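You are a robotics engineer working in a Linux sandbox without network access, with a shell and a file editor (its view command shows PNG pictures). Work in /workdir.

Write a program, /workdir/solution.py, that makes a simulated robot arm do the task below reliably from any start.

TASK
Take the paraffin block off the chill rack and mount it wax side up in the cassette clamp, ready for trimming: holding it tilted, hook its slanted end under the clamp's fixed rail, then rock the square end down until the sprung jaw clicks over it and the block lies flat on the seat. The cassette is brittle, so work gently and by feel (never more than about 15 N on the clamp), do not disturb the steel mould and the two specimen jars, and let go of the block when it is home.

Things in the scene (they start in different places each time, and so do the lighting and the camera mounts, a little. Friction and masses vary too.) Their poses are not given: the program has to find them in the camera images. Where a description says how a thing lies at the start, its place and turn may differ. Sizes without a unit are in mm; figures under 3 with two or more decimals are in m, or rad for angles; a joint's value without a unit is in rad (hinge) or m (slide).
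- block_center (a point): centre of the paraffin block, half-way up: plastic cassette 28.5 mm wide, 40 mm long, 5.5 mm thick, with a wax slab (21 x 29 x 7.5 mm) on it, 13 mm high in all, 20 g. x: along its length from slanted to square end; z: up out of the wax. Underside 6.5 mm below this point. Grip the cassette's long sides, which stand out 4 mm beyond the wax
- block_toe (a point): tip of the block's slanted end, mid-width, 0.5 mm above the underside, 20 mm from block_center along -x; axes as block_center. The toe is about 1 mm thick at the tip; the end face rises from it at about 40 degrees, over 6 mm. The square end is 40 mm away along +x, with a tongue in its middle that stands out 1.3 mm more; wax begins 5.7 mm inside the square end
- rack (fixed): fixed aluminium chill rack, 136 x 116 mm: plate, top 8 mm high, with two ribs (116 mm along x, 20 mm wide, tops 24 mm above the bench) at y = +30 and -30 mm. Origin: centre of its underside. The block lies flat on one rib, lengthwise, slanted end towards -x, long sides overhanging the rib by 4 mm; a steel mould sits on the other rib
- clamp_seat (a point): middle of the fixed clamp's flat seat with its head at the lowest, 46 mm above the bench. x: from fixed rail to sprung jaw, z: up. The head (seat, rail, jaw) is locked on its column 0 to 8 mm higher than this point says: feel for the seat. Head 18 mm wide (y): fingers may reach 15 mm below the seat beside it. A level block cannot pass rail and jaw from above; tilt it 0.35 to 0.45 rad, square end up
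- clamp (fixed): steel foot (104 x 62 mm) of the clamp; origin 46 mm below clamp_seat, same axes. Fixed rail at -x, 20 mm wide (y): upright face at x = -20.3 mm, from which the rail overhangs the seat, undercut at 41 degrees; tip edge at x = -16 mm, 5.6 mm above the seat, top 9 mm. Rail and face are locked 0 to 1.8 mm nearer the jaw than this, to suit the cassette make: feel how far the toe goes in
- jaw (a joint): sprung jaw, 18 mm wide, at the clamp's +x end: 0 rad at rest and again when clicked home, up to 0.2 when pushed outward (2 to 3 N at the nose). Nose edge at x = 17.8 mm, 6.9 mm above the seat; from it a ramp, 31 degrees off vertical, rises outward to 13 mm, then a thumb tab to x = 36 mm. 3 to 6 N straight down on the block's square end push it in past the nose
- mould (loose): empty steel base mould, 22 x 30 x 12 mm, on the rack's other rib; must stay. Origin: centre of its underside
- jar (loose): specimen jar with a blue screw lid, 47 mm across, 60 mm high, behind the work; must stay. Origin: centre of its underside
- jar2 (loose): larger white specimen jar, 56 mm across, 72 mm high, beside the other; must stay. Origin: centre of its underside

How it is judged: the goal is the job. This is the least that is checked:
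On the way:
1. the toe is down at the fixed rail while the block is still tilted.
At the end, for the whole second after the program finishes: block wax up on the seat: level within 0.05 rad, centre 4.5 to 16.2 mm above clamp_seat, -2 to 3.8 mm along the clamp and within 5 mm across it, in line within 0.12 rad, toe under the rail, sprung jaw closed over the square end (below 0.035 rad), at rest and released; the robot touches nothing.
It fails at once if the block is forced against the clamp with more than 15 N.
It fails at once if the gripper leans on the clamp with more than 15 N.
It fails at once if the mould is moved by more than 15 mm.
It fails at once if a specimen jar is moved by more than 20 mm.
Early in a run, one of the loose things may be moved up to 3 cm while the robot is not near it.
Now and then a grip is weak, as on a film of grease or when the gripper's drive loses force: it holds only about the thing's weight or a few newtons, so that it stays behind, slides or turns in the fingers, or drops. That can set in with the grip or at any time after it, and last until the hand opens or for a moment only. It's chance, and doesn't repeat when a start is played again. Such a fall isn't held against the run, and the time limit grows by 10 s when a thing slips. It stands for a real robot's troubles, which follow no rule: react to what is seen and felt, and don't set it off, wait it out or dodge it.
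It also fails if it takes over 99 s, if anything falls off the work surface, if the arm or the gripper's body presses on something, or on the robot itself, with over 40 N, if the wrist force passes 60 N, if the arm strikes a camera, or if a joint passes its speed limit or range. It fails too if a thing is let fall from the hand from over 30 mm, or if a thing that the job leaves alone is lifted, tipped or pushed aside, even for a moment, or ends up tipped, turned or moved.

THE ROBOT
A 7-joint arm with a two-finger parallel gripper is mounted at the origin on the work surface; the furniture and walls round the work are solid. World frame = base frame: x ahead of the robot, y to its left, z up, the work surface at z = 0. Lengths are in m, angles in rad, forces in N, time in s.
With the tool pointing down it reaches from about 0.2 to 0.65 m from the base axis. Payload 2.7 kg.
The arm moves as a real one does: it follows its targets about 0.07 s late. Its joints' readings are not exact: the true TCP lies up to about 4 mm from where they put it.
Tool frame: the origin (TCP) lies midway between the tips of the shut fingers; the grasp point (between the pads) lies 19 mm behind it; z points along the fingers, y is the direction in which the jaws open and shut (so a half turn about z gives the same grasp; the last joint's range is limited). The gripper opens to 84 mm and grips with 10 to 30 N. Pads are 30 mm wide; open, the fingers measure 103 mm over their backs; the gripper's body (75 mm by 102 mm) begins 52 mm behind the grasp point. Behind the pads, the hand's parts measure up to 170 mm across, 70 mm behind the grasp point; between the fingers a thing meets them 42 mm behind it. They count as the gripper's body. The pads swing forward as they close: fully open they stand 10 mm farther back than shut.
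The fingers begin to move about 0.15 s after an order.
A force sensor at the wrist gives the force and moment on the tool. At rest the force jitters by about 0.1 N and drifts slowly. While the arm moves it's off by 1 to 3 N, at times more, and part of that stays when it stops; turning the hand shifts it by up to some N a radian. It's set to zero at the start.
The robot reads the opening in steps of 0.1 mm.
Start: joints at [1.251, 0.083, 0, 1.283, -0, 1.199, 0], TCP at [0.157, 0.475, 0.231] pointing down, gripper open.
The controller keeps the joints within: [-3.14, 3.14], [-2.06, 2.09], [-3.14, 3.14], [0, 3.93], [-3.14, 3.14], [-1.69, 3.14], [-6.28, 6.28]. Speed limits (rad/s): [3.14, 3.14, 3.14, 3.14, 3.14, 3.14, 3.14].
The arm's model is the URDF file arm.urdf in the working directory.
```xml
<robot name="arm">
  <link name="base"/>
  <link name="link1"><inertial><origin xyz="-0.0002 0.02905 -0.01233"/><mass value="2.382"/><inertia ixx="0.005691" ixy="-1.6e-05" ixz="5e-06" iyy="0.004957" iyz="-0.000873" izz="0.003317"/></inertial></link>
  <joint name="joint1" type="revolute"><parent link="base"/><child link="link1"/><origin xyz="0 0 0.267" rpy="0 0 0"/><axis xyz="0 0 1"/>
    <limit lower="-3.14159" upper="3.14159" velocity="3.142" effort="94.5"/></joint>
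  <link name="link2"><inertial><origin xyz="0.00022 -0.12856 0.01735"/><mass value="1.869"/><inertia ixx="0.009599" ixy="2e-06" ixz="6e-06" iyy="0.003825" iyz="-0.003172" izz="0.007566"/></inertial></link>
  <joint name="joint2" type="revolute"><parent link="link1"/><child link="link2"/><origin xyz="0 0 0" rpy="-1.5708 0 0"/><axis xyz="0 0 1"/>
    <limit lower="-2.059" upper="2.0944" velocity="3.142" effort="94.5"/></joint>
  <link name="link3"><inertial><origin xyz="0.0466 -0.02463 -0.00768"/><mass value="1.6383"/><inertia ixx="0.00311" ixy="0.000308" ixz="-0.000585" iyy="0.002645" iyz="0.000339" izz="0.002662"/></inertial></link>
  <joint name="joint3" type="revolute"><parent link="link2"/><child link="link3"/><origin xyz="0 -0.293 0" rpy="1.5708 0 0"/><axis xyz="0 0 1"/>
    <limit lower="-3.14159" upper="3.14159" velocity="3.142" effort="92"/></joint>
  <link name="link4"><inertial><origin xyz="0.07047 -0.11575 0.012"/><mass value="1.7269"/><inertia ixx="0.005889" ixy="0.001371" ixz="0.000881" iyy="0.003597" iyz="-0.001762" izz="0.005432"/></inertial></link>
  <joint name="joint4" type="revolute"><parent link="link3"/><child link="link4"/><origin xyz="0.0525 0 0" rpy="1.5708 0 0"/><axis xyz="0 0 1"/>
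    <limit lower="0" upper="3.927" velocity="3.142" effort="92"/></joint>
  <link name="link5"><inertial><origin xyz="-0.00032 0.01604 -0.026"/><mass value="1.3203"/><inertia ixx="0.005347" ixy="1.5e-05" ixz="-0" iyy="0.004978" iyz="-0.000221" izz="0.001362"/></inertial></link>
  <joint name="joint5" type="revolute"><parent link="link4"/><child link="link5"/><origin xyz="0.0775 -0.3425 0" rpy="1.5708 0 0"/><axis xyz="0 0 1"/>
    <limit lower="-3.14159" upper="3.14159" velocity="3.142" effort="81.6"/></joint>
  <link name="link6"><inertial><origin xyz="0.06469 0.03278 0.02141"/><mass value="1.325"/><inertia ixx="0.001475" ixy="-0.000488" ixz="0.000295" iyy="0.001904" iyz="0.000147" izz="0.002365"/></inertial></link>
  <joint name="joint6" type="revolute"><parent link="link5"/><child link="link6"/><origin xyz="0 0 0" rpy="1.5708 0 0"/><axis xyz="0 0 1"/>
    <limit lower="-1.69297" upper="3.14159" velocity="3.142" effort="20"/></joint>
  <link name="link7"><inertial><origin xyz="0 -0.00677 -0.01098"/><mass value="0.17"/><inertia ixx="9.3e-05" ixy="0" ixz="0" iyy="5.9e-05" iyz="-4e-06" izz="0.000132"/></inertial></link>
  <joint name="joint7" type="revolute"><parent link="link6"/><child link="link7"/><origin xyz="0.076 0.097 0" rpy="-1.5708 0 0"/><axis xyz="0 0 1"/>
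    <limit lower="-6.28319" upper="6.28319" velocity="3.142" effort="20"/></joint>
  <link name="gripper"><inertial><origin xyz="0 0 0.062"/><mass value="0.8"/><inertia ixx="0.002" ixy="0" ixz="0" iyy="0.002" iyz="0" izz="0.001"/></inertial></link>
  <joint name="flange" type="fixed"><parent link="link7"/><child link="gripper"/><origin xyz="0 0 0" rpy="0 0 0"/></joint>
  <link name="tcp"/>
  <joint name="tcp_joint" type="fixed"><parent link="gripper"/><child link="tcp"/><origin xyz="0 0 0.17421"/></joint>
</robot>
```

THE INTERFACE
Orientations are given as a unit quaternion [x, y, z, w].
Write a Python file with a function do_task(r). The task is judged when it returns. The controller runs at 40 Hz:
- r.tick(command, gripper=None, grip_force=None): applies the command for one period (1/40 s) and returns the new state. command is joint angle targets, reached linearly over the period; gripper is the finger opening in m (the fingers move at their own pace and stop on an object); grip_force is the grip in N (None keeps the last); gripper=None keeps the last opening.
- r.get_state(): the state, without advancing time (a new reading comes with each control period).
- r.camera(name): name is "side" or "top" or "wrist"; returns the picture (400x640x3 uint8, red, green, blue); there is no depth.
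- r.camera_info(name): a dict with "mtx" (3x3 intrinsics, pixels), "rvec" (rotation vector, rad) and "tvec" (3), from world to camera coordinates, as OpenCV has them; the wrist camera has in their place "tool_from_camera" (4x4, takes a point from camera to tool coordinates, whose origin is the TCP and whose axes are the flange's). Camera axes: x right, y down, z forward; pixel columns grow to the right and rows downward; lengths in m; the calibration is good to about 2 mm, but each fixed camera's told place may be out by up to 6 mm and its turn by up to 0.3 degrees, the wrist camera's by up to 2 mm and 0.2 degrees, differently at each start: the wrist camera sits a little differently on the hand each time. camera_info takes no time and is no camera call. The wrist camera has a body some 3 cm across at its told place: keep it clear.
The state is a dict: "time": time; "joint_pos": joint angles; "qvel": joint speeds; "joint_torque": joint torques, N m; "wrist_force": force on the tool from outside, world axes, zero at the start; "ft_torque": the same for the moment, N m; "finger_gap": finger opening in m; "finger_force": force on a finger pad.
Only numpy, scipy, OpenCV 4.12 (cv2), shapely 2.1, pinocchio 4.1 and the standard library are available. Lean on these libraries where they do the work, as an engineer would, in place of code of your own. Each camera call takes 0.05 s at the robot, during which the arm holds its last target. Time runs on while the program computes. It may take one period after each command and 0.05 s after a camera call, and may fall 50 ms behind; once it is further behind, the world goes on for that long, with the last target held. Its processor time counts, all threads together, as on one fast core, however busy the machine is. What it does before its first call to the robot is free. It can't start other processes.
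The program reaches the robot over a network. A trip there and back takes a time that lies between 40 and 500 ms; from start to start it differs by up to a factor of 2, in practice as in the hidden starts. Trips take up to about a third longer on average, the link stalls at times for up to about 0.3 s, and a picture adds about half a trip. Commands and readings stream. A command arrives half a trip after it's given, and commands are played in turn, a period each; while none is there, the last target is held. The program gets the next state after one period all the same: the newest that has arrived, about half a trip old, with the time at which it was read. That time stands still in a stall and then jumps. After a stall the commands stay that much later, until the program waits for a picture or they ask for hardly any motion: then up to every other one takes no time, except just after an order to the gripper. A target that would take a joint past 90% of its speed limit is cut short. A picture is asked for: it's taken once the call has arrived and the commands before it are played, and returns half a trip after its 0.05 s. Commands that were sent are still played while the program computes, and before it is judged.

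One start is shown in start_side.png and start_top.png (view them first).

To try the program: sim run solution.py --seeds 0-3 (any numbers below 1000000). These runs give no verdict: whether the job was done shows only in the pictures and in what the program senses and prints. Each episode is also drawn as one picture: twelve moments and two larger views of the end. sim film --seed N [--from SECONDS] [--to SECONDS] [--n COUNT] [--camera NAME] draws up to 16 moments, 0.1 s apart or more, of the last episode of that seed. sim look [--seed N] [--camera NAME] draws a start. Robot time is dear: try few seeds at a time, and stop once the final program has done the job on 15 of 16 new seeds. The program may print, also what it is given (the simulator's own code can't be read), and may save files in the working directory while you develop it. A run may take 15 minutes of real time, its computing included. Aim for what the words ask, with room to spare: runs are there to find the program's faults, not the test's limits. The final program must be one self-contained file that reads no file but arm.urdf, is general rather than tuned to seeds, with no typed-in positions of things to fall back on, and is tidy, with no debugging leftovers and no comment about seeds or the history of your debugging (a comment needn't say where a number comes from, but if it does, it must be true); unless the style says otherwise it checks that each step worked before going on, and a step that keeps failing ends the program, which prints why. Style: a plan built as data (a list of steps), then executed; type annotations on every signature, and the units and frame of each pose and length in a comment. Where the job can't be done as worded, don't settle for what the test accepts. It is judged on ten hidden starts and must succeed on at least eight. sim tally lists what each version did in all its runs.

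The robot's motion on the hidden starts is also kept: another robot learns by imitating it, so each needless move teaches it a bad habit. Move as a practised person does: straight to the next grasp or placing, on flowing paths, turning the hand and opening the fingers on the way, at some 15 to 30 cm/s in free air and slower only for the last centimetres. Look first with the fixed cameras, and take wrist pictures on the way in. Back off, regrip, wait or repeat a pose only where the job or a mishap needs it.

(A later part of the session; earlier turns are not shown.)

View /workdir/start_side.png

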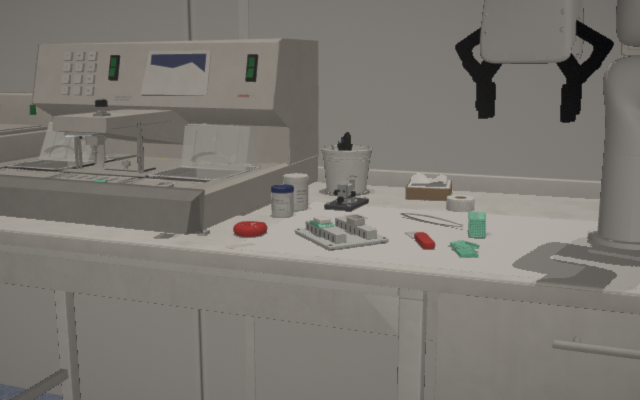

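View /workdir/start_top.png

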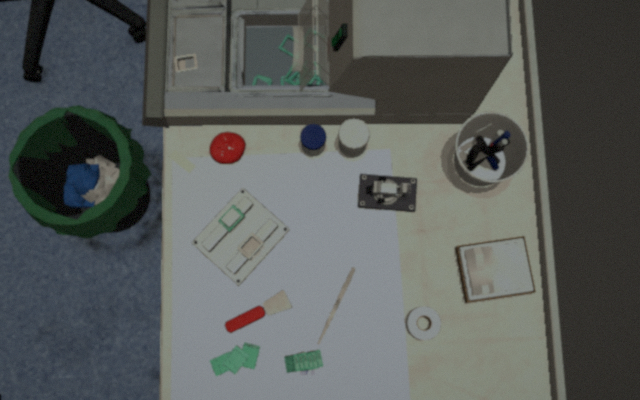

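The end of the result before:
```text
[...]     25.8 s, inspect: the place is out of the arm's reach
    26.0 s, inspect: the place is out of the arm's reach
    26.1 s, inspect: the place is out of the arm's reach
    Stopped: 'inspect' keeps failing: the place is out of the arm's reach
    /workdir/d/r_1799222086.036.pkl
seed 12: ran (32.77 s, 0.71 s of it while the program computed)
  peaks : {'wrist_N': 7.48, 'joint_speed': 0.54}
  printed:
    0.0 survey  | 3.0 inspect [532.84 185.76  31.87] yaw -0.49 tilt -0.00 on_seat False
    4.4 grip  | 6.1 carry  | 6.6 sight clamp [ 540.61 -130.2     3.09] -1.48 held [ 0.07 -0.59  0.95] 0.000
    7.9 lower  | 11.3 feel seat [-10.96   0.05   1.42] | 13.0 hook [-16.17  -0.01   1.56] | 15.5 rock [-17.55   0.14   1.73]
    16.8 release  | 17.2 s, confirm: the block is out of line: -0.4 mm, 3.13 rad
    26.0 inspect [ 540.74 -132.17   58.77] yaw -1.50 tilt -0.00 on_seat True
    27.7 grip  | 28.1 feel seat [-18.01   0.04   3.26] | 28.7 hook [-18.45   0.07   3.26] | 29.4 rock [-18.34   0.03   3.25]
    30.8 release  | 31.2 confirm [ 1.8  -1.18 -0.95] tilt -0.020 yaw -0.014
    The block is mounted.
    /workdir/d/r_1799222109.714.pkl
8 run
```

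```bash
cd /workdir; cat > v9.py <<'E'
from solution import *
import pickle,glob
np.set_printoptions(precision=2,suppress=True,linewidth=170)
def holes(view,block):
    excess,share = greenness(view.image)
    across = np.arange(-9, 9.01, 0.25) * MM
    w=np.hanning(len(across)); w/=w.sum(); c=[0]
    for along in np.arange(-20, -15.9, 0.5) * MM:
        px = view.project(apply(block, np.array([(along, y, -MM) for y in across]))).T[::-1]
        row = map_coordinates(share, px, order=1)
        if row@w>0.08: c.append(2*abs((row/(row@w)-1)*np.exp(2j*np.pi*across/HOLE_PITCH)@w))
    return max(c)
RAIL=MM*np.array(list(itertools.product((-30,-13),(-10.5,10.5),(5,9))))
ims=[]
for f in sorted(glob.glob('d/r_*')):
    D=pickle.load(open(f,'rb')); o=[]; done=False
    for V in D['views'][1:]:
        v=View(V['image'],V['matrix']); g=V['block']
        if V['step']=='sight': g=V['tool']@V['held']
        P=green_patches(v,g[:3,3],.06)
        if not P: continue
        sp=np.array([.01,.01,.03,.1,.2,.5]); F=fit_block(v,P[0],g,sp)
        if not done or V['step']=='inspect': o.append(f"{V['step'][:4]} q{F.quality:.2f} h{holes(v,F.block):.3f} t{tilt_of(inv(g)@F.block):.3f}")
        if V['step']=='confirm' and not done:
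            done=True; S=V['clamp']@SEAT@pose((0,0,V['seat_z']))
            p=Patch(P[0].mask,P[0].border[beyond(outline(v,S,RAIL),P[0].border)>1])
            F2=fit_block(v,p,g,sp); F3=fit_block(v,p,g,np.array([.01,.01,.001,1e-3,.2,.5]))
            o.append(f'|| {tilt_of(F.block):.3f} {tilt_of(F2.block):.3f} {tilt_of(F3.block):.3f} q{F2.quality:.2f} {(inv(g)@F2.block)[:3,3]*1e3}')
            c=v.project(g[:3,3]).astype(int); x0,y0=c-45; K=5
            im=cv2.resize(v.image[y0:y0+90,x0:x0+90,::-1],None,fx=K,fy=K,interpolation=cv2.INTER_CUBIC); ff=lambda q:np.int32((q-(x0,y0)+.5)*K)
            for s in (CASSETTE,WAX): cv2.polylines(im,[ff(outline(v,F2.block,s))],True,(0,0,255),1)
            for q in ff(p.border): cv2.circle(im,tuple(map(int,q)),1,(255,0,0),-1)
            ims.append(im); break
    print(*o)
cv2.imwrite('m0.png',np.vstack([np.hstack(ims[i:i+4]) for i in range(0,12,4)]))
D=pickle.load(open(glob.glob('d/p2*')[0],'rb')); w=D['w'][0]; v=View(w[1],w[2]['mtx']@inv(w[3]@w[2]['tool_from_camera'])[:3]); g=pose((.48,.195,.03),-.445+np.pi)
F=fit_block(v,green_patches(v,g[:3,3],.06)[0],g,sp); print(F.quality,holes(v,F.block),holes(View(cv2.GaussianBlur(v.image,(0,0),1),v.matrix),F.block))
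E
python3 v9.py; cp m0.png m1.png; python3 tr.py /workdir/d/r_1799222086.036.pkl
```

View /workdir/m1.png

View /workdir/m.png

```text
insp q0.92 h0.008 t-0.007 sigh q0.89 h0.024 t-0.019 conf q0.69 h0.004 t-0.032 || -0.032 -0.049 -0.022 q0.76 [-1.34 -0.92  4.02]
insp q0.93 h0.020 t-0.001 sigh q0.93 h0.019 t-0.004 conf q0.69 h0.006 t-0.004 || -0.004 -0.019 -0.010 q0.76 [-0.6  -0.65  2.26]
insp q0.94 h0.006 t-0.015 sigh q0.91 h0.011 t-0.021 conf q0.67 h0.008 t-0.024 || -0.024 -0.034 -0.017 q0.77 [-0.04 -0.34  2.63]
insp q0.95 h0.016 t0.011 sigh q0.88 h0.012 t-0.008 conf q0.68 h0.011 t-0.045 || -0.045 -0.065 -0.057 q0.73 [-0.65 -0.76  2.15]
insp q0.94 h0.007 t-0.015 sigh q0.89 h0.019 t-0.004 conf q0.67 h0.006 t-0.055 || -0.055 -0.054 -0.047 q0.73 [ 0.89 -0.33  0.32]
insp q0.93 h0.016 t0.007 sigh q0.89 h0.021 t-0.016 conf q0.66 h0.013 t-0.018 || -0.018 -0.034 -0.029 q0.73 [ 0.82 -0.4   0.93]
insp q0.91 h0.021 t-0.007 insp q0.92 h0.023 t-0.008 sigh q0.88 h0.015 t-0.034 conf q0.67 h0.013 t-0.016 || -0.016 -0.022 -0.022 q0.74 [1.44 0.21 0.17]
insp q0.90 h0.022 t0.003 sigh q0.96 h0.012 t0.004 conf q0.68 h0.000 t-0.020 || -0.020 -0.051 -0.043 q0.72 [-0.48 -0.71  2.08]
insp q0.94 h0.019 t-0.018 sigh q0.88 h0.010 t0.005 conf q0.69 h0.002 t-0.002 || -0.002 -0.004 -0.006 q0.74 [ 1.5  -0.33 -0.06]
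insp q0.94 h0.009 t-0.005 sigh q0.92 h0.009 t-0.014 conf q0.69 h0.013 t-0.028 || -0.028 -0.047 -0.047 q0.77 [-0.57 -0.45  3.65]
insp q0.92 h0.011 t-0.022 sigh q0.92 h0.018 t-0.010 conf q0.67 h0.000 t-0.031 || -0.031 -0.042 -0.032 q0.73 [ 0.15 -0.11  1.92]
insp q0.92 h0.027 t-0.019 sigh q0.87 h0.010 t-0.004 conf q0.69 h0.006 t-0.020 || -0.020 -0.026 -0.023 q0.74 [ 0.79 -0.34  0.66]
0.78715728837295 0.27207849812923995 0.09619820346811205
```

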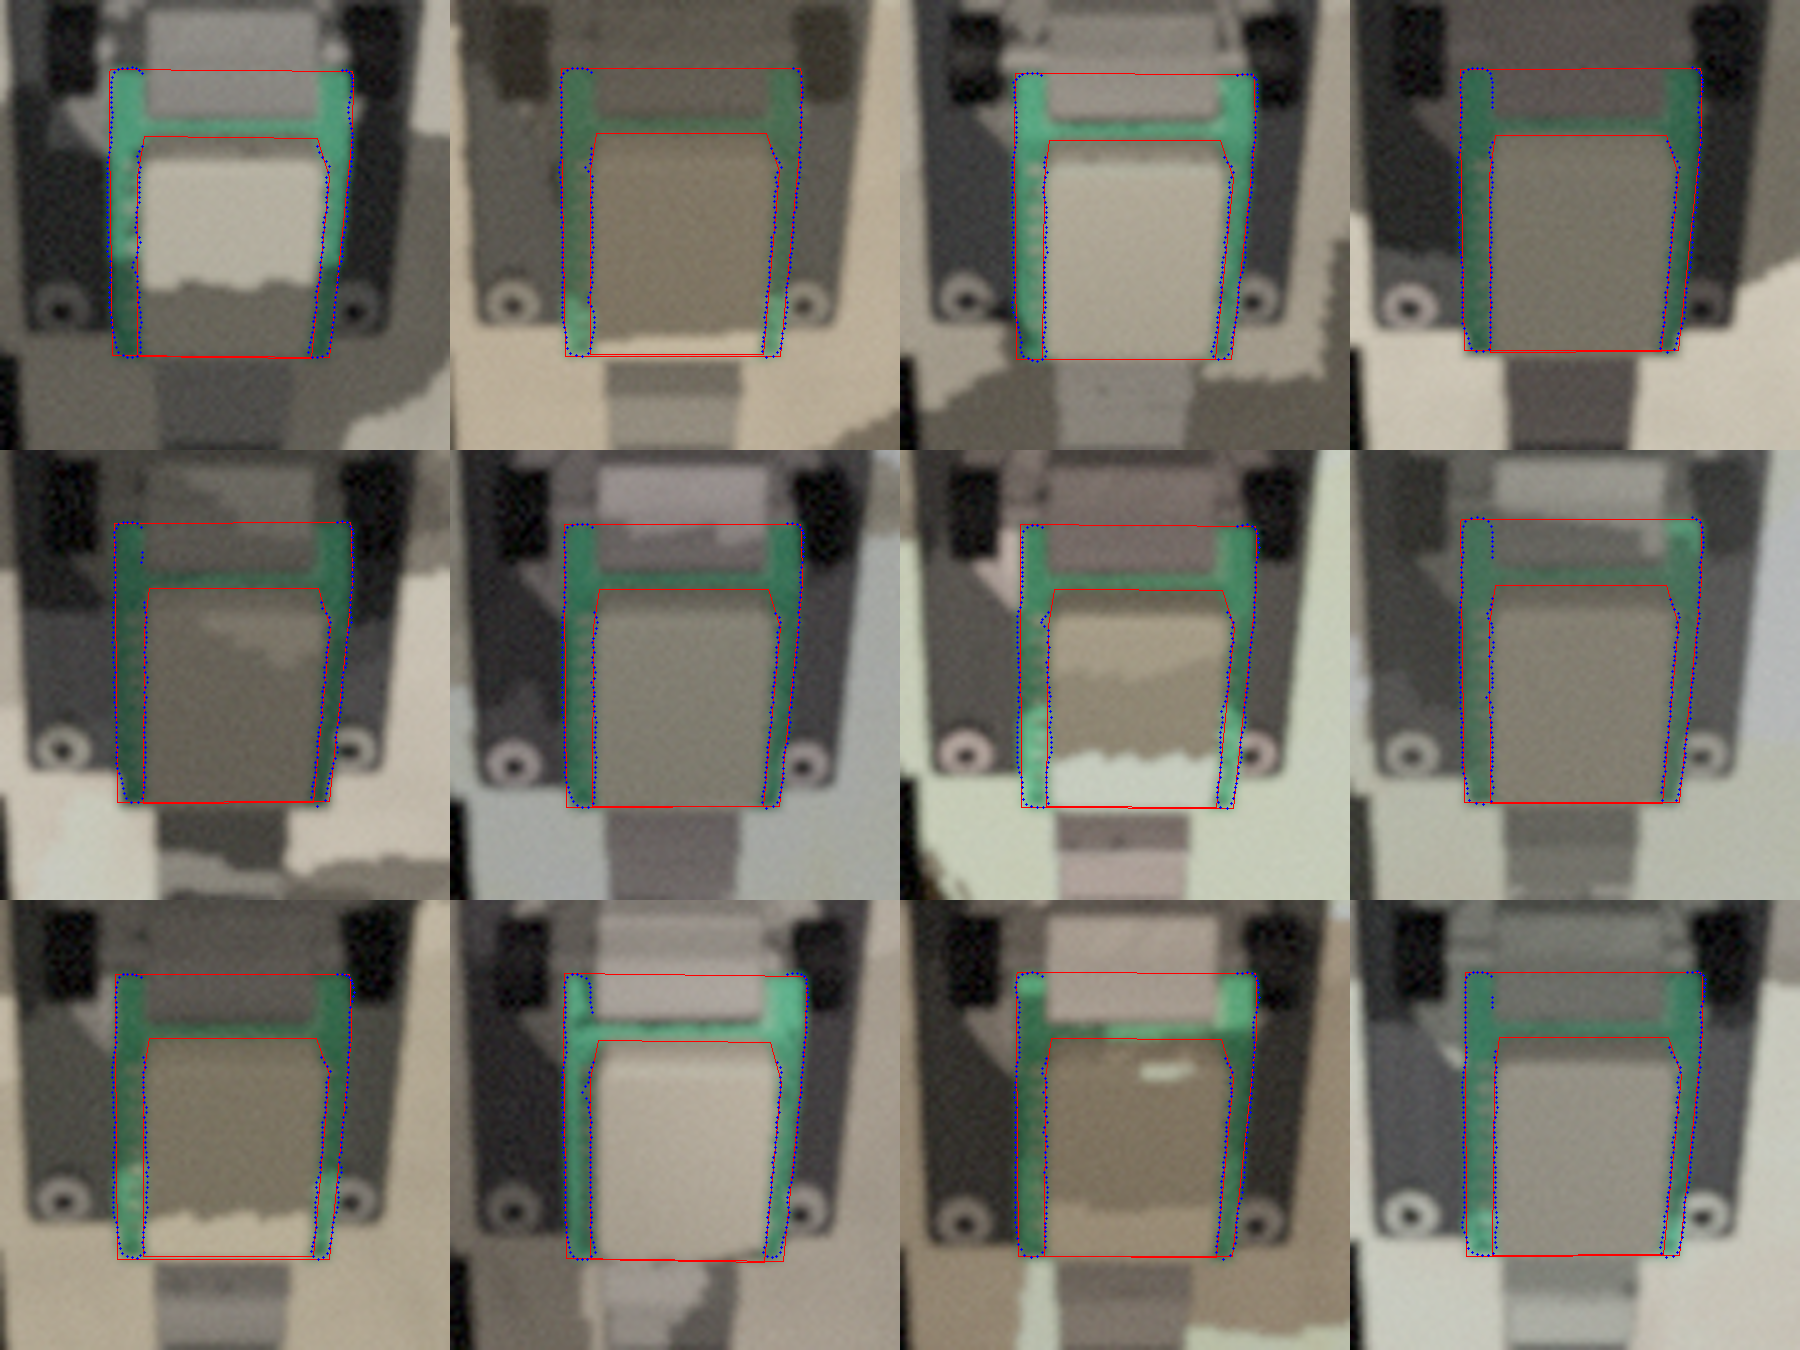

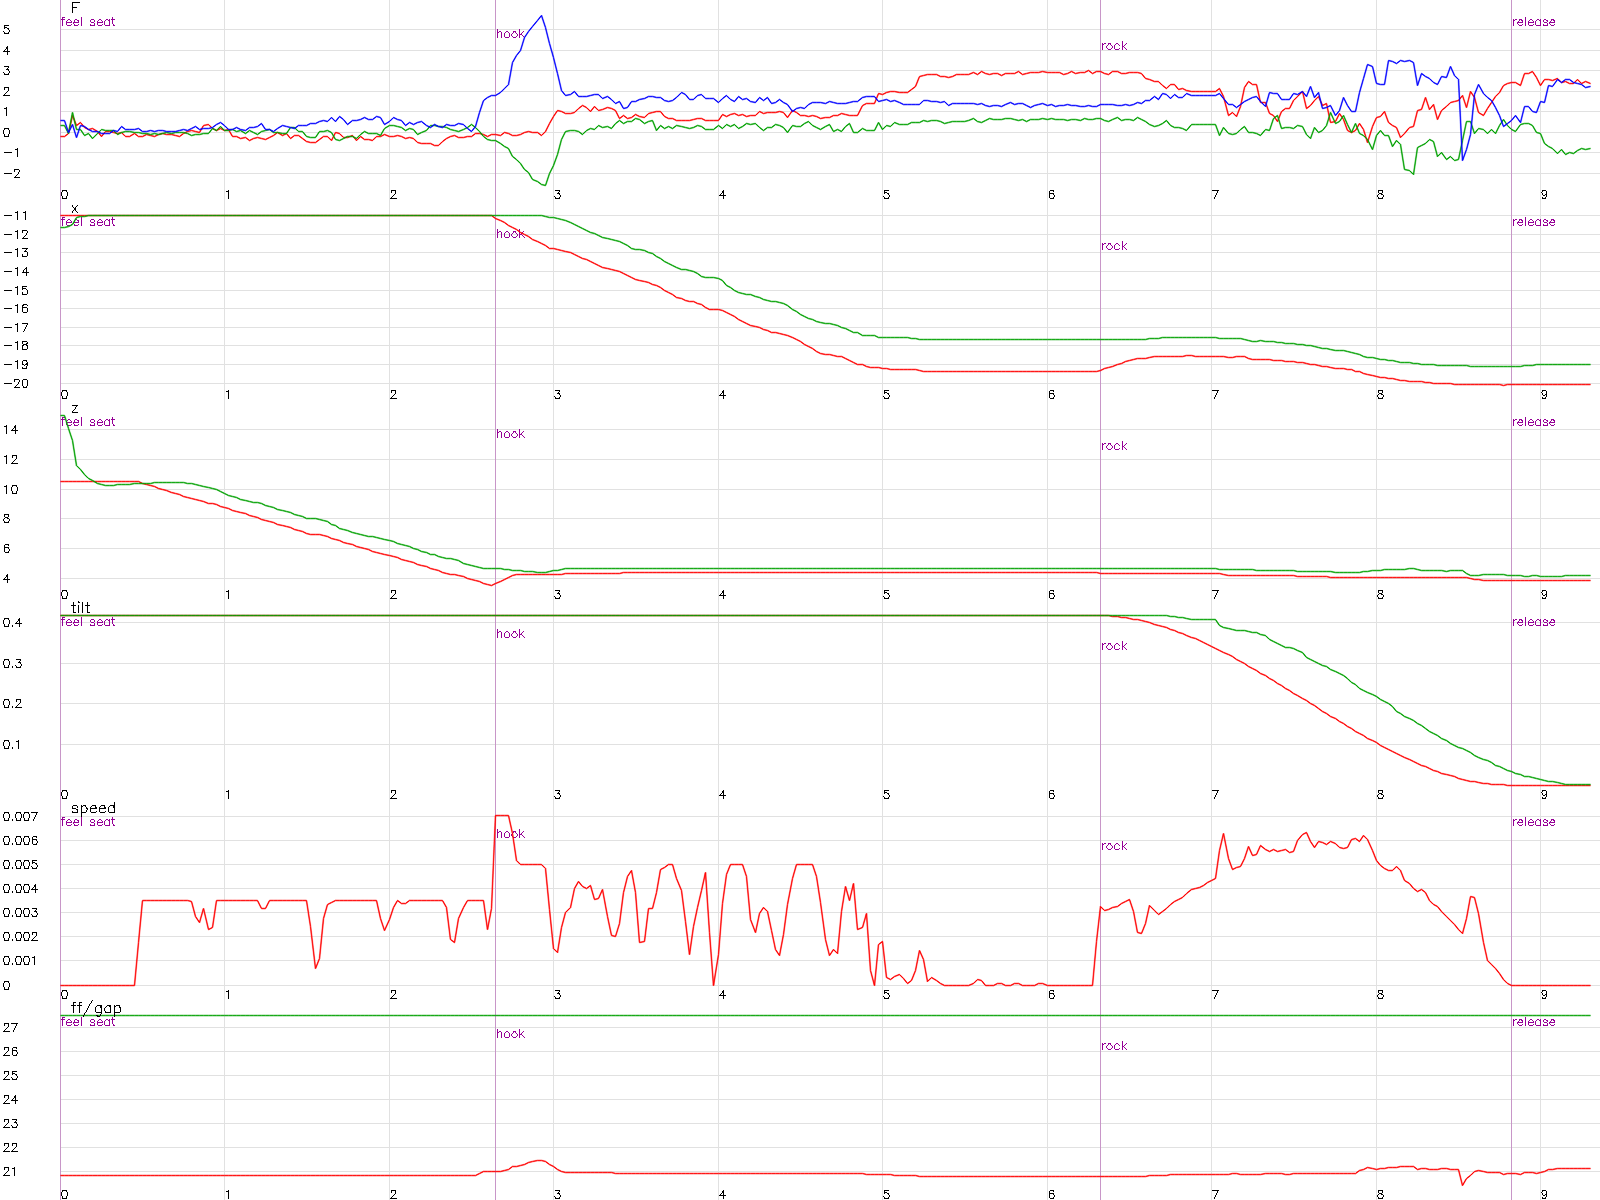

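```bash
cd /workdir; python3 - <<'E'
s=open('solution.py').read()
def rep(a,b):
    global s
    assert s.count(a)==1,(s.count(a),a); s=s.replace(a,b)
def between(a,b,new):
    global s
    i=s.index(a); j=s.index(b,i); s=s[:i]+new+s[j:]
rep("(19.7, -1), (19.7, -6.5)","(19.4, -1), (19.4, -6.5)")
between("    overlap = (model & patch.mask)","def best_fit",'''    if (cv2.dilate(model, np.ones((3, 3), np.uint8)) & patch.mask).sum() < 0.75 * patch.mask.sum():
        return Fit(block, 0.0)  # green where the wax should be: an empty cassette, or the block's underside
    overlap = (model & patch.mask).sum() / (model | patch.mask).sum()
    return Fit(block, float(np.sqrt(overlap * np.mean(np.abs(misfit(step)) < 1.0))))


''')
rep("fit.quality > 0.6)","fit.quality > 0.52)")
between("    excess = greenness(view.image)[0]\n    across","def fit_clamp",'''    share = greenness(view.image)[1]
    across = np.arange(-9, 9.1, 0.25) * MM  # m, block y
    window = np.hanning(len(across)) / np.hanning(len(across)).sum()
    for along in np.arange(-20, -15.9, 0.5) * MM:  # m, block x
        pixels = view.project(apply(block, np.array([(along, y, -MM) for y in across])))
        row = map_coordinates(share, pixels.T[::-1], order=1)
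        mean = row @ window
        ripple = 2 * abs((row - mean) * np.exp(2j * np.pi * across / HOLE_PITCH) @ window)
        if mean > 0.08 and ripple > 0.06 * mean:
            return True
    return False


''')
rep('''        rotation = pin.log3(start[:3, :3].T @ goal[:3, :3])

''','''        spin = (yaw_of(goal) - yaw_of(start) + np.pi) % (2 * np.pi) - np.pi  # rad, about world z
        if abs(self.joints[6] - spin) > 5.3:  # the last joint would near its stop: go round the other way
            spin -= 2 * np.pi * np.sign(spin)
        lean = pin.log3((pose(yaw=spin) @ start)[:3, :3].T @ goal[:3, :3])  # rad, in the moving frame
        angle = np.hypot(spin, np.linalg.norm(lean))
        if arc[-1] < 0.5 * MM and angle < 0.005:
            return

''')
rep("1.5 * np.linalg.norm(rotation) / (1.4 * (turn[1] - turn[0]))","angle / (1.0 * (turn[1] - turn[0]))")
rep('''                frame = np.eye(4)
                frame[:3, 3] = [np.interp(share * arc[-1], arc, axis) for axis in curve.T]
                frame[:3, :3] = start[:3, :3] @ pin.exp3(rotation * ease((share - turn[0]) / (turn[1] - turn[0])))
''','''                turned = ease((share - turn[0]) / (turn[1] - turn[0]))
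                frame = pose([np.interp(share * arc[-1], arc, axis) for axis in curve.T], spin * turned)
                frame[:3, :3] = frame[:3, :3] @ start[:3, :3] @ pin.exp3(lean * turned)
''')
rep("angle / (1.0 * (turn[1] - turn[0]))","angle / (TURN_SPEED * (turn[1] - turn[0]))")
rep("NEAR_SPEED = 0.10                           # m/s\n","NEAR_SPEED = 0.10                           # m/s\nTURN_SPEED = 1.0                            # rad/s, on average\n")
rep("int(15 / DT)","int(12 / DT)")
rep("LOOK_HEIGHT = 50 * MM                       # m, world z above the grasp, for pictures of the block\n",
"LOOK_HEIGHT = 50 * MM                       # m, world z above the grasp, for pictures of the block\nCLEAR_HEIGHT = 90 * MM                      # m, world z of the TCP: above the clamp and the jars\n")
between("class Job:","# -------------------------------------------------------------------------------------------- plan",'''class Job:
    """What is known of the scene, and the steps that act on it. A step that fails raises Mishap."""

    def __init__(self, arm: Arm) -> None:
        self.arm = arm
        self.block = np.eye(4)                   # world, where it was last seen or felt
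        self.clamp = np.eye(4)                   # world
        self.held = inv(GRASP)                   # block in the tool frame, as the wrist camera has it
        self.lowest_look = 0.0                   # m, world z of the TCP for pictures of the block
        self.seat_z: Optional[float] = None      # m, seat frame: the seat's height as felt
        self.clamp_sighted = False               # the wrist camera has located the clamp
        self.racked = True                       # the block still lies on its rib, untouched
        self.level = True                        # the block lay level when it was gripped
        self.on_seat = False                     # the block was found with its toe already on the seat
        self.touch: Optional[Touch] = None       # the contact in progress on the clamp

    @property
    def seat(self) -> Array:
        """Seat frame (world)."""
        return self.clamp @ SEAT

    @property
    def look_pose(self) -> Array:
        """Tool pose (world) above the block, from which the wrist camera sees it well."""
        tool = pose(self.block[:3, 3] + (0, 0, LOOK_HEIGHT), yaw_of(self.block)) @ GRASP
        tool[2, 3] = max(tool[2, 3], self.lowest_look)
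        return tool

    def check_grip(self) -> None:
        """Follow the block while it is in the fingers, and raise Mishap once it is not."""
        if not self.arm.holding:
            raise Mishap("the block slipped out of the fingers")
        self.block = self.arm.tool @ self.held

    def locate(self, view: View) -> None:
        """Update the block's pose from a wrist picture."""
        place, yaw = self.block[:3, 3], yaw_of(self.block)  # m and rad, world
        if self.racked:
            patches = green_patches(view, place, 60 * MM)
            guesses = [pose((*place[:2], RIB_TOP + HALF_HEIGHT), yaw + turn) for turn in (0, 0.5, -0.5)]
            spread = np.array([10 * MM, 10 * MM, 3 * MM, 1e-4, 1e-4, 0.3])
        else:
            patches = green_patches(view, place, 150 * MM)[:2]
            guesses = [pose(place, yaw + turn, tilt) for tilt in (0, 0.35) for turn in (0, 0.8, -0.8, 1.6)]
            spread = np.array([20 * MM, 20 * MM, 30 * MM, 0.1, 0.2, 0.5])
        fit = best_fit(view, patches, guesses, spread)
        if fit is None:
            if patches:  # the next look is aimed at what green there is
                self.block = pose(view.ground(patches[0].border.mean(0), place[2]), yaw)
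            raise Mishap("the wrist camera does not show the block lying wax up")
        self.block = fit.block @ pose(yaw=np.pi) if shows_holes(view, fit.block) else fit.block

    def see_held(self, view: View, spread: Array = IN_HAND_SPREAD) -> Array:
        """The block's pose (tool frame) in a wrist picture taken while it is held."""
        self.check_grip()
        expected = self.arm.target @ self.held  # world
        fit = best_fit(view, green_patches(view, expected[:3, 3], 40 * MM),
                       [expected @ pose(tilt=tilt) for tilt in (0, 0.3, -0.3)], spread)
        if fit is None:
            raise Mishap("the wrist camera does not show the block in the fingers")
        return inv(self.arm.target) @ fit.block

    def toe_on_seat(self) -> bool:
        """Whether the block lies in line with the clamp, its toe on the seat."""
        toe = inv(self.seat) @ self.block @ TOE  # seat frame
        x, y, z = toe[:3, 3]
        down = tilt_of(toe) > 0.22 or (self.seat_z is not None and abs(z - self.seat_z) < 3.5 * MM)
        return bool(self.clamp_sighted and down and -23 * MM < x < -5 * MM and abs(y) < 3 * MM
                    and -3 * MM < z < HEAD_TRAVEL + 3 * MM and abs(yaw_of(toe)) < 0.08)

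    def survey(self) -> None:
        """Find the block and the clamp roughly, with the top camera."""
        view = self.arm.top_view()
        self.clamp, block = spot_clamp(view), spot_block(view)
        # Its ends look alike from there: the first look is taken with the camera on the near side.
        onward = self.clamp[:2, 0] + block[:2, 3] / np.linalg.norm(block[:2, 3])  # direction, world
        self.block = block if block[:2, 0] @ onward > 0 else block @ pose(yaw=np.pi)

    def inspect(self) -> None:
        """Bring the open hand over the block and locate it with the wrist camera."""
        for _ in range(3):
            self.arm.glide(self.look_pose, FREE_SPEED, gap=OPEN_GAP)
            self.locate(self.arm.wrist_view())
            offset = inv(self.arm.target) @ self.look_pose  # tool frame
            if np.linalg.norm(offset[:2, 3]) < 20 * MM and abs(yaw_of(offset)) < 0.4:
                self.on_seat = self.toe_on_seat()
                return
        raise Mishap("the pictures of the block do not agree")

    def grip(self) -> None:
        """Go down round the cassette's long sides and close on them."""
        arm = self.arm
        self.level = not self.on_seat and abs(tilt_of(self.block)) < 0.04
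        if self.on_seat or abs(self.block[2, 1]) < 0.1:  # any lean to one side is within the picture's error
            self.block = pose(self.block[:3, 3], yaw_of(self.clamp if self.on_seat else self.block),
                              0.0 if self.level else tilt_of(self.block))
        off_centre = (GRASP @ self.held)[1, 3]  # m, block y: the camera's error, known once the block was held
        grasp = self.block @ pose((0, -off_centre, 0)) @ GRASP  # tool, world
        feel = not self.racked and self.block[2, 3] < RIB_TOP   # the fingertips will meet what it lies on
        goal = pose((0, 0, GRIP_DEPTH + 5 * MM if feel else 0)) @ grasp
        drop = arm.target[2, 3] - goal[2, 3]  # m
        via = [goal[:3, 3] + share * drop * self.block[:3, 2] for share in (0.75, 0.5)]
        arm.glide(goal, NEAR_SPEED, via, turn=(0.0, 0.6))
        if feel and Touch(arm, pose(grasp[:3, 3], yaw_of(self.block)), np.eye(4)).descend(0.0):
            arm.glide(pose((0, 0, 1.8 * MM)) @ arm.tool, NEAR_SPEED)  # the pads swing forward as they close
        self.held, self.racked = inv(arm.target) @ self.block, False
        if not arm.wait_for(lambda: arm.holding and arm.state["finger_force"] > 0.6 * GRIP_FORCE, 2.0, gap=0.0):
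            raise Mishap(f"no firm grip: {arm.state['finger_force']:.0f} N at {arm.state['finger_gap'] / MM:.1f} mm")

    def carry(self) -> None:
        """Lift the block straight off, and swing it to above the clamp."""
        point = self.held @ TOE  # tool frame
        start, goal = self.arm.target @ point, self.seat @ SIGHT_TOE  # world
        above = np.r_[start[:2, 3], goal[2, 3]]  # m, world
        via = [(start[:3, 3] + above) / 2, above, (above + goal[:3, 3]) / 2]
        self.arm.glide(goal, FREE_SPEED, via, point, turn=(0.15, 1.0), watch=self.check_grip)

    def sight(self) -> None:
        """Locate the clamp and the block in the fingers in one picture, so that camera errors cancel."""
        view = self.arm.wrist_view()
        clamp = fit_clamp(view, self.clamp)
        if clamp is not None:
            self.clamp, self.clamp_sighted = clamp, True
        held = self.see_held(view)
        if self.level and abs(tilt_of(inv(self.held) @ held)) < 0.05:
            # It has not turned since it lay level, which gives its tilt better than a picture does.
            held = self.see_held(view, IN_HAND_SPREAD * (1, 1, 1, 1, 1e-3, 1))
        self.held = held
        if not self.clamp_sighted:
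            raise Mishap("the wrist camera does not show the clamp's bolts")

    def lower(self) -> None:
        """Tilt the block and bring its toe to just above the highest that the seat can be."""
        goal = self.seat @ HOVER_TOE  # world
        via = [goal[:3, 3] + (0, 0, height) for height in (30 * MM, 20 * MM)]
        self.arm.glide(goal, NEAR_SPEED / 2, via, self.held @ TOE, turn=(0.0, 0.9), watch=self.check_grip)

    def feel_seat(self) -> None:
        """Lower the toe until it meets the seat."""
        touch = self.touch = Touch(self.arm, self.seat, self.held @ TOE, self.check_grip)
        if not touch.descend(touch.z - 3 * MM if self.on_seat else -2.5 * MM):
            raise Mishap("the seat was not felt")
        self.seat_z = touch.at[2]

    def hook(self) -> None:
        """Slide the toe lightly along the seat until the rail stops it."""
        touch = self.touch
        for _ in range(int(7 / DT)):
            touch.x = min(touch.x, max(touch.x - 5 * MM * DT, touch.at[0] - 1.9 * MM))
            touch.press(0.05 * MM, 0.15 * MM)
            touch.step()
            friction = 0.5 * max(touch.force[2], 0.0)  # N
            if touch.at[0] < -13 * MM and touch.force[0] - friction > 1.6:
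                return
            if touch.at[0] < -22 * MM or touch.at[2] < self.seat_z - 2 * MM:
                break
        raise Mishap("the rail was not felt")

    def check_hold(self) -> None:
        """See that the block has not turned in the fingers: rocked too far, it would lever on the clamp."""
        moved = inv(self.held) @ self.see_held(self.arm.wrist_view())  # block frame
        if abs(tilt_of(moved)) > 0.07 or np.linalg.norm(moved[:3, 3]) > 4 * MM:
            raise Mishap(f"the block moved in the fingers: {np.linalg.norm(moved[:3, 3]) / MM:.1f} mm, "
                         f"{tilt_of(moved):.2f} rad")

    def rock(self) -> None:
        """Turn the block level about its toe, keeping the toe down and against the rail."""
        touch = self.touch
        tilt, deepest = touch.tilt, touch.at[0] - 4.5 * MM  # rad; m, seat x
        count = int((0.8 + abs(tilt) / 0.25) / DT)
        for share in ease(np.arange(1, count + 1) / count):
            touch.tilt = tilt * (1 - share)
            touch.x += np.clip(max(touch.at[0] - 1.0 * MM, deepest) - touch.x, -3 * MM * DT, 3 * MM * DT)
            touch.press(0.35 * MM, 0.9 * MM)
            touch.step()

    def release(self) -> None:
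        """Open the fingers and draw them up, clear of the block."""
        arm = self.arm
        self.block = arm.target @ self.held
        if not arm.wait_for(lambda: arm.state["finger_gap"] > HELD_GAP[1], 3.0, gap=OPEN_GAP):
            raise Mishap("the fingers do not open")
        arm.glide(self.look_pose, 1.5 * NEAR_SPEED, [arm.target[:3, 3] + (0, 0, 25 * MM)], turn=(0.3, 1.0))

    def confirm(self) -> None:
        """See that the block lies flat on the seat, as it only can under both rail and jaw."""
        self.locate(self.arm.wrist_view())
        block = inv(self.seat) @ self.block  # seat frame
        x, y, z = block[:3, 3] - (0, 0, self.seat_z + HALF_HEIGHT)
        if not -0.12 < tilt_of(block) < 0.04 or abs(z) > 3.5 * MM or abs(x - MM) > 3.5 * MM:
            raise Mishap(f"the block is not home: tilted {tilt_of(block):.2f} rad, {z / MM:.1f} mm high")
        if abs(y) > 4 * MM or abs(yaw_of(block)) > 0.1:
            raise Mishap(f"the block is out of line: {y / MM:.1f} mm, {yaw_of(block):.2f} rad")

    def let_go(self) -> None:
        """Recovery: leave the block where it rests or, if it is gone, expect it below where it was lost."""
        self.racked, self.lowest_look = False, CLEAR_HEIGHT
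        if self.arm.state["finger_gap"] > 15 * MM:
            self.release()
            return
        x, y, _ = (inv(self.seat) @ self.block)[:3, 3]
        below = self.seat[2, 3] + HEAD_TRAVEL if abs(x) < 30 * MM and abs(y) < 10 * MM else RIB_TOP  # m, world z
        self.block = pose((*self.block[:2, 3], min(self.block[2, 3], below + HALF_HEIGHT)), yaw_of(self.block))
        rise = max(CLEAR_HEIGHT - self.arm.target[2, 3], 0.0)  # m
        self.arm.glide(self.look_pose, FREE_SPEED, [self.arm.target[:3, 3] + (0, 0, rise)], gap=OPEN_GAP)

    def look_wider(self) -> None:
        """Recovery: take the next picture of the block from higher up."""
        self.racked, self.lowest_look = False, max(self.arm.target[2, 3], CLEAR_HEIGHT) + 30 * MM

    def sight_again(self) -> None:
        """Recovery: take the next picture of the clamp from a little higher up."""
        self.arm.glide(pose((0, 0, 12 * MM)) @ self.arm.target, NEAR_SPEED)

    def nothing(self) -> None:
        """Recovery where there is nothing to put right."""


''')
between("@dataclass(frozen=True)\nclass Step","def do_task",'''@dataclass(frozen=True)
class Recovery:
    action: Callable[[Job], None]
    resume: str  # the step to go on from


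@dataclass(frozen=True)
class Step:
    name: str
    action: Callable[[Job], None]
    recovery: Recovery
    skip_on_seat: bool = False  # not needed for a block that was gripped with its toe on the seat


REGRIP = Recovery(Job.let_go, resume="inspect")
PLAN = [
    Step("survey", Job.survey, Recovery(Job.nothing, resume="survey")),
    Step("inspect", Job.inspect, Recovery(Job.look_wider, resume="inspect")),
    Step("grip", Job.grip, REGRIP),
    Step("carry", Job.carry, REGRIP, skip_on_seat=True),
    Step("sight", Job.sight, Recovery(Job.sight_again, resume="sight"), skip_on_seat=True),
    Step("lower", Job.lower, REGRIP, skip_on_seat=True),
    Step("feel seat", Job.feel_seat, REGRIP),
    Step("hook", Job.hook, REGRIP),
    Step("check hold", Job.check_hold, REGRIP, skip_on_seat=True),
    Step("rock", Job.rock, REGRIP),
    Step("release", Job.release, Recovery(Job.nothing, resume="release")),
    Step("confirm", Job.confirm, Recovery(Job.nothing, resume="inspect")),
]
MAX_FAILURES = 4  # of any one step


def execute(plan: Sequence[Step], job: Job) -> None:
    """Run the steps in order, recovering from mishaps until one step has failed too often."""
    names = [step.name for step in plan]
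    failures: Counter[str] = Counter()
    index = 0
    while index < len(plan):
        step = plan[index]
        try:
            if not (step.skip_on_seat and job.on_seat):
                step.action(job)
            index += 1
        except Mishap as mishap:
            failures[step.name] += 1
            print(f"{job.arm.state['time']:.1f} s, {step.name}: {mishap}")
            if failures[step.name] >= MAX_FAILURES:
                raise Mishap(f"'{step.name}' keeps failing: {mishap}") from mishap
            recovery = REGRIP if isinstance(mishap, Dropped) else step.recovery
            recovery.action(job)
            index = names.index(recovery.resume)


''')
rep('raise Mishap("the block slipped out of the fingers")','raise Dropped("the block slipped out of the fingers")')
rep("and raise Mishap once it is not","and raise Dropped once it is not")
rep('''what was seen or felt."""
''','''what was seen or felt."""


class Dropped(Mishap):
    """The block is no longer between the fingers."""
''')
rep('''    def __init__(self, arm: Arm, reference: Array, point: Array) -> None:
        self.arm = arm
''','''    def __init__(self, arm: Arm, reference: Array, point: Array, watch: Callable[[], None] = lambda: None) -> None:
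        self.arm = arm
        self.watch = watch          # runs every period and may raise Mishap
''')
rep('''        if np.linalg.norm(self.force) > CONTACT_LIMIT:''','''        self.watch()
        if np.linalg.norm(self.force) > CONTACT_LIMIT:''')
rep('''CLEAR_HEIGHT = 90''','''IN_HAND_SPREAD = np.array([10 * MM, 10 * MM, 10 * MM, 1e-4, 0.2, 1e-4])  # m and rad, block axes: how it can slip
CLEAR_HEIGHT = 90''')
open('solution.py','w').write(s)
h=open('harness.txt').read().replace("'astray'","'racked'")
h=h.replace("            if n=='confirm'","            if n=='check hold': x=str(J.get('mv'))\n            if n=='confirm'")
h=h.replace("    out=[]\n","""    sh=Job.see_held
    def sh2(j,*a):
        o=sh(j,*a); m=inv(j.held)@o; J['mv']=f'{m[:3,3]*1e3} {tilt_of(m):.3f}'; return o
    Job.see_held=sh2
""")
open('harness.txt','w').write(h)
E
cat > fault.txt <<'E'

# ---- development fault injection: the fingers go slack at a given moment, until the program opens them
def make_fault(step, delay, gap, lasts=1e9):
    S=dict(on=None,done=False)
    def hook(rec,q,g,f):
        if S['done']: return q,g,f
        i,name=rec.marks[-1]
        if S['on'] is None and name==step and (len(rec.log)-i)/40>=delay:
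            S['on']=len(rec.log); print(f'[FAULT {step}+{delay}]',end=' '); return q,gap,f
        if S['on'] is not None:
            if g is not None: S['done']=True
            elif (len(rec.log)-S['on'])/40>lasts: S['done']=True; return q,0.0,f
        return q,g,f
    return hook
E
t(){ (cat fault.txt; echo "FAULT=make_fault($2)") > f.txt; echo "== $2"; ./run.sh $1 f.txt | grep -v drawn; }
t 13 "'rock',0.9,0.0292"; t 14 "'feel seat',1.0,0.0292"; t 15 "'lower',0.0,0.0295,0.5"; t 16 "'carry',0.75,0.0295,0.4"
```

```text
== 'rock',0.9,0.0292
seed 13: ran (30.0 s, 0.95 s of it while the program computed)
  peaks : {'wrist_N': 8.26, 'joint_speed': 0.7}
  printed:
    0.0 survey  | 2.9 inspect [516.51 143.8   32.13] yaw -0.72 tilt -0.00 on_seat False
    4.3 grip  | 5.7 carry  | 6.2 sight clamp [526.38 -75.92   2.75] -1.42 held [ 1.17  0.63 -0.62] 0.000
    7.5 lower  | 11.1 feel seat [-10.98   0.01   1.03] | 12.4 hook [-14.91  -0.02   1.15] | 12.8 s, check hold: the wrist camera does not show the block in the fingers
    14.9 inspect [524.87 -75.35  63.69] yaw -1.44 tilt 0.27 on_seat True
    16.6 grip  | 17.0 feel seat [-18.41  -1.33   3.39] | 17.5 hook [-18.77  -1.35   3.48] | [FAULT rock+0.9] 19.3 rock [-20.29  -1.4    3.06]
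    20.6 release  | 21.1 s, confirm: the block is not home: tilted 0.13 rad, 1.1 mm high
    22.6 inspect [524.97 -77.04  60.51] yaw -1.43 tilt 0.17 on_seat True
    24.3 grip  | 24.7 feel seat [-17.74  -1.55   2.03] | 25.2 hook [-18.01  -1.6    2.08] | 26.7 rock [-17.74  -1.57   2.36]
    27.9 release  | 28.4 confirm [ 2.24 -2.02 -0.5 ] tilt -0.008 yaw -0.007
    The block is mounted.
    /workdir/d/r_1799222392.668.pkl
1 run
== 'feel seat',1.0,0.0292
seed 14: ran (22.47 s, 0.61 s of it while the program computed)
  peaks : {'wrist_N': 8.16, 'joint_speed': 0.71}
  printed:
    0.0 survey  | 2.6 inspect [436.71 189.73  32.64] yaw -1.08 tilt 0.00 on_seat False
    4.0 grip  | 5.8 carry  | 6.2 sight clamp [ 449.29 -150.01    2.57] -1.69 held [ 1.99  0.15 -1.88] 0.000
    7.6 lower  | [FAULT feel seat+1.0] 11.9 s, feel seat: the seat was not felt
    13.6 inspect [ 448.05 -152.24   65.67] yaw -1.69 tilt 0.32 on_seat True
    15.3 grip  | 15.7 feel seat [-14.57  -0.82   4.56] | 16.9 hook [-18.21  -0.9    4.66] | 19.0 rock [-18.81  -0.86   4.59]
    20.3 release  | 20.9 confirm [ 1.96 -1.2  -1.52] tilt 0.001 yaw -0.007
    The block is mounted.
    /workdir/d/r_1799222452.339.pkl
1 run
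== 'lower',0.0,0.0295,0.5
seed 15: ran (53.18 s, 1.57 s of it while the program computed)
  peaks : {'wrist_N': 12.41, 'joint_speed': 0.59}
  printed:
    0.0 survey  | 3.0 inspect [485.27 151.98  31.86] yaw -0.47 tilt 0.00 on_seat False
    4.5 grip  | 6.4 carry  | 7.1 sight clamp [ 523.84 -136.59    3.6 ] -1.77 held [ 0.56 -2.18 -0.28] -0.000
    [FAULT lower+0.0] 8.4 s, lower: the block slipped out of the fingers
    12.5 inspect [ 441.98 -173.84    9.08] yaw -0.39 tilt 0.01 on_seat False
    18.4 grip  | 20.5 carry  | 21.0 sight clamp [ 523.58 -136.92    3.57] -1.77 held [ 1.18 -2.13 -8.23] -0.000
    22.4 lower  | 27.1 feel seat [-10.98   0.02  -2.26] | 28.8 hook [-16.26   0.03  -2.17] | 29.3 s, check hold: the wrist camera does not show the block in the fingers
    31.4 inspect [ 522.86 -134.09   62.33] yaw -1.78 tilt 0.25 on_seat True
    33.2 grip  | 33.7 feel seat [-20.5   -1.16   1.57] | 34.2 hook [-20.87  -1.11   1.64] | 35.9 rock [-20.86  -1.     1.89]
    37.4 release  | 38.1 s, confirm: the block is not home: tilted 0.11 rad, -1.1 mm high
    39.7 inspect [ 522.2  -137.24   56.62] yaw -1.78 tilt 0.11 on_seat True
    41.4 grip  | 42.9 feel seat [-18.62  -1.13  -1.45] | 43.4 hook [-18.93  -1.13  -1.4 ] | 44.4 s, rock: the contact force rose to 11 N
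    46.2 inspect [ 521.97 -136.96   55.64] yaw -1.77 tilt 0.01 on_seat True
    47.9 grip  | 48.4 feel seat [-19.57  -1.46  -0.57] | 48.9 hook [-20.03  -1.4   -0.54] | 49.7 rock [-20.04  -1.34  -0.45]
    51.1 release  | 51.6 confirm [ 0.52 -1.91 -0.22] tilt 0.007 yaw 0.003
    The block is mounted.
    /workdir/d/r_1799222570.851.pkl
1 run
== 'carry',0.75,0.0295,0.4
seed 16: ran (46.05 s, 1.53 s of it while the program computed)
  peaks : {'wrist_N': 10.11, 'joint_speed': 0.72}
  printed:
    0.0 survey  | 2.7 inspect [470.02 197.4   32.48] yaw -1.04 tilt 0.00 on_seat False
    4.2 grip  | [FAULT carry+0.75] 6.0 s, carry: the block slipped out of the fingers
    15.6 inspect [515.6   35.49   8.54] yaw -0.99 tilt -0.01 on_seat False
    21.1 grip  | 22.4 carry  | 22.9 sight clamp [ 561.86 -126.29    4.05] -1.29 held [ 1.15 -0.65 -8.31] -0.000
    24.2 lower  | 27.8 feel seat [-10.96   0.04   0.79] | 28.8 hook [-14.12  -0.04   0.98] | 29.3 s, check hold: the block moved in the fingers: 4.9 mm, 0.11 rad
    31.3 inspect [ 560.38 -126.51   65.67] yaw -1.30 tilt 0.23 on_seat True
    32.9 grip  | 33.4 feel seat [-18.2   -1.34   4.73] | 33.8 hook [-18.7   -1.37   4.86] | 35.6 rock [-18.68  -1.42   5.31]
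    37.0 release  | 37.5 s, confirm: the block is not home: tilted 0.06 rad, -1.5 mm high
    38.9 inspect [ 560.64 -128.47   60.49] yaw -1.29 tilt 0.06 on_seat True
    40.7 grip  | 41.2 feel seat [-17.76  -1.81   2.5 ] | 41.6 hook [-18.    -1.83   2.55] | 42.7 rock [-17.84  -1.93   2.61]
    44.0 release  | 44.4 confirm [ 2.27 -2.45 -0.28] tilt 0.039 yaw -0.005
    The block is mounted.
    /workdir/d/r_1799222678.996.pkl
1 run
```

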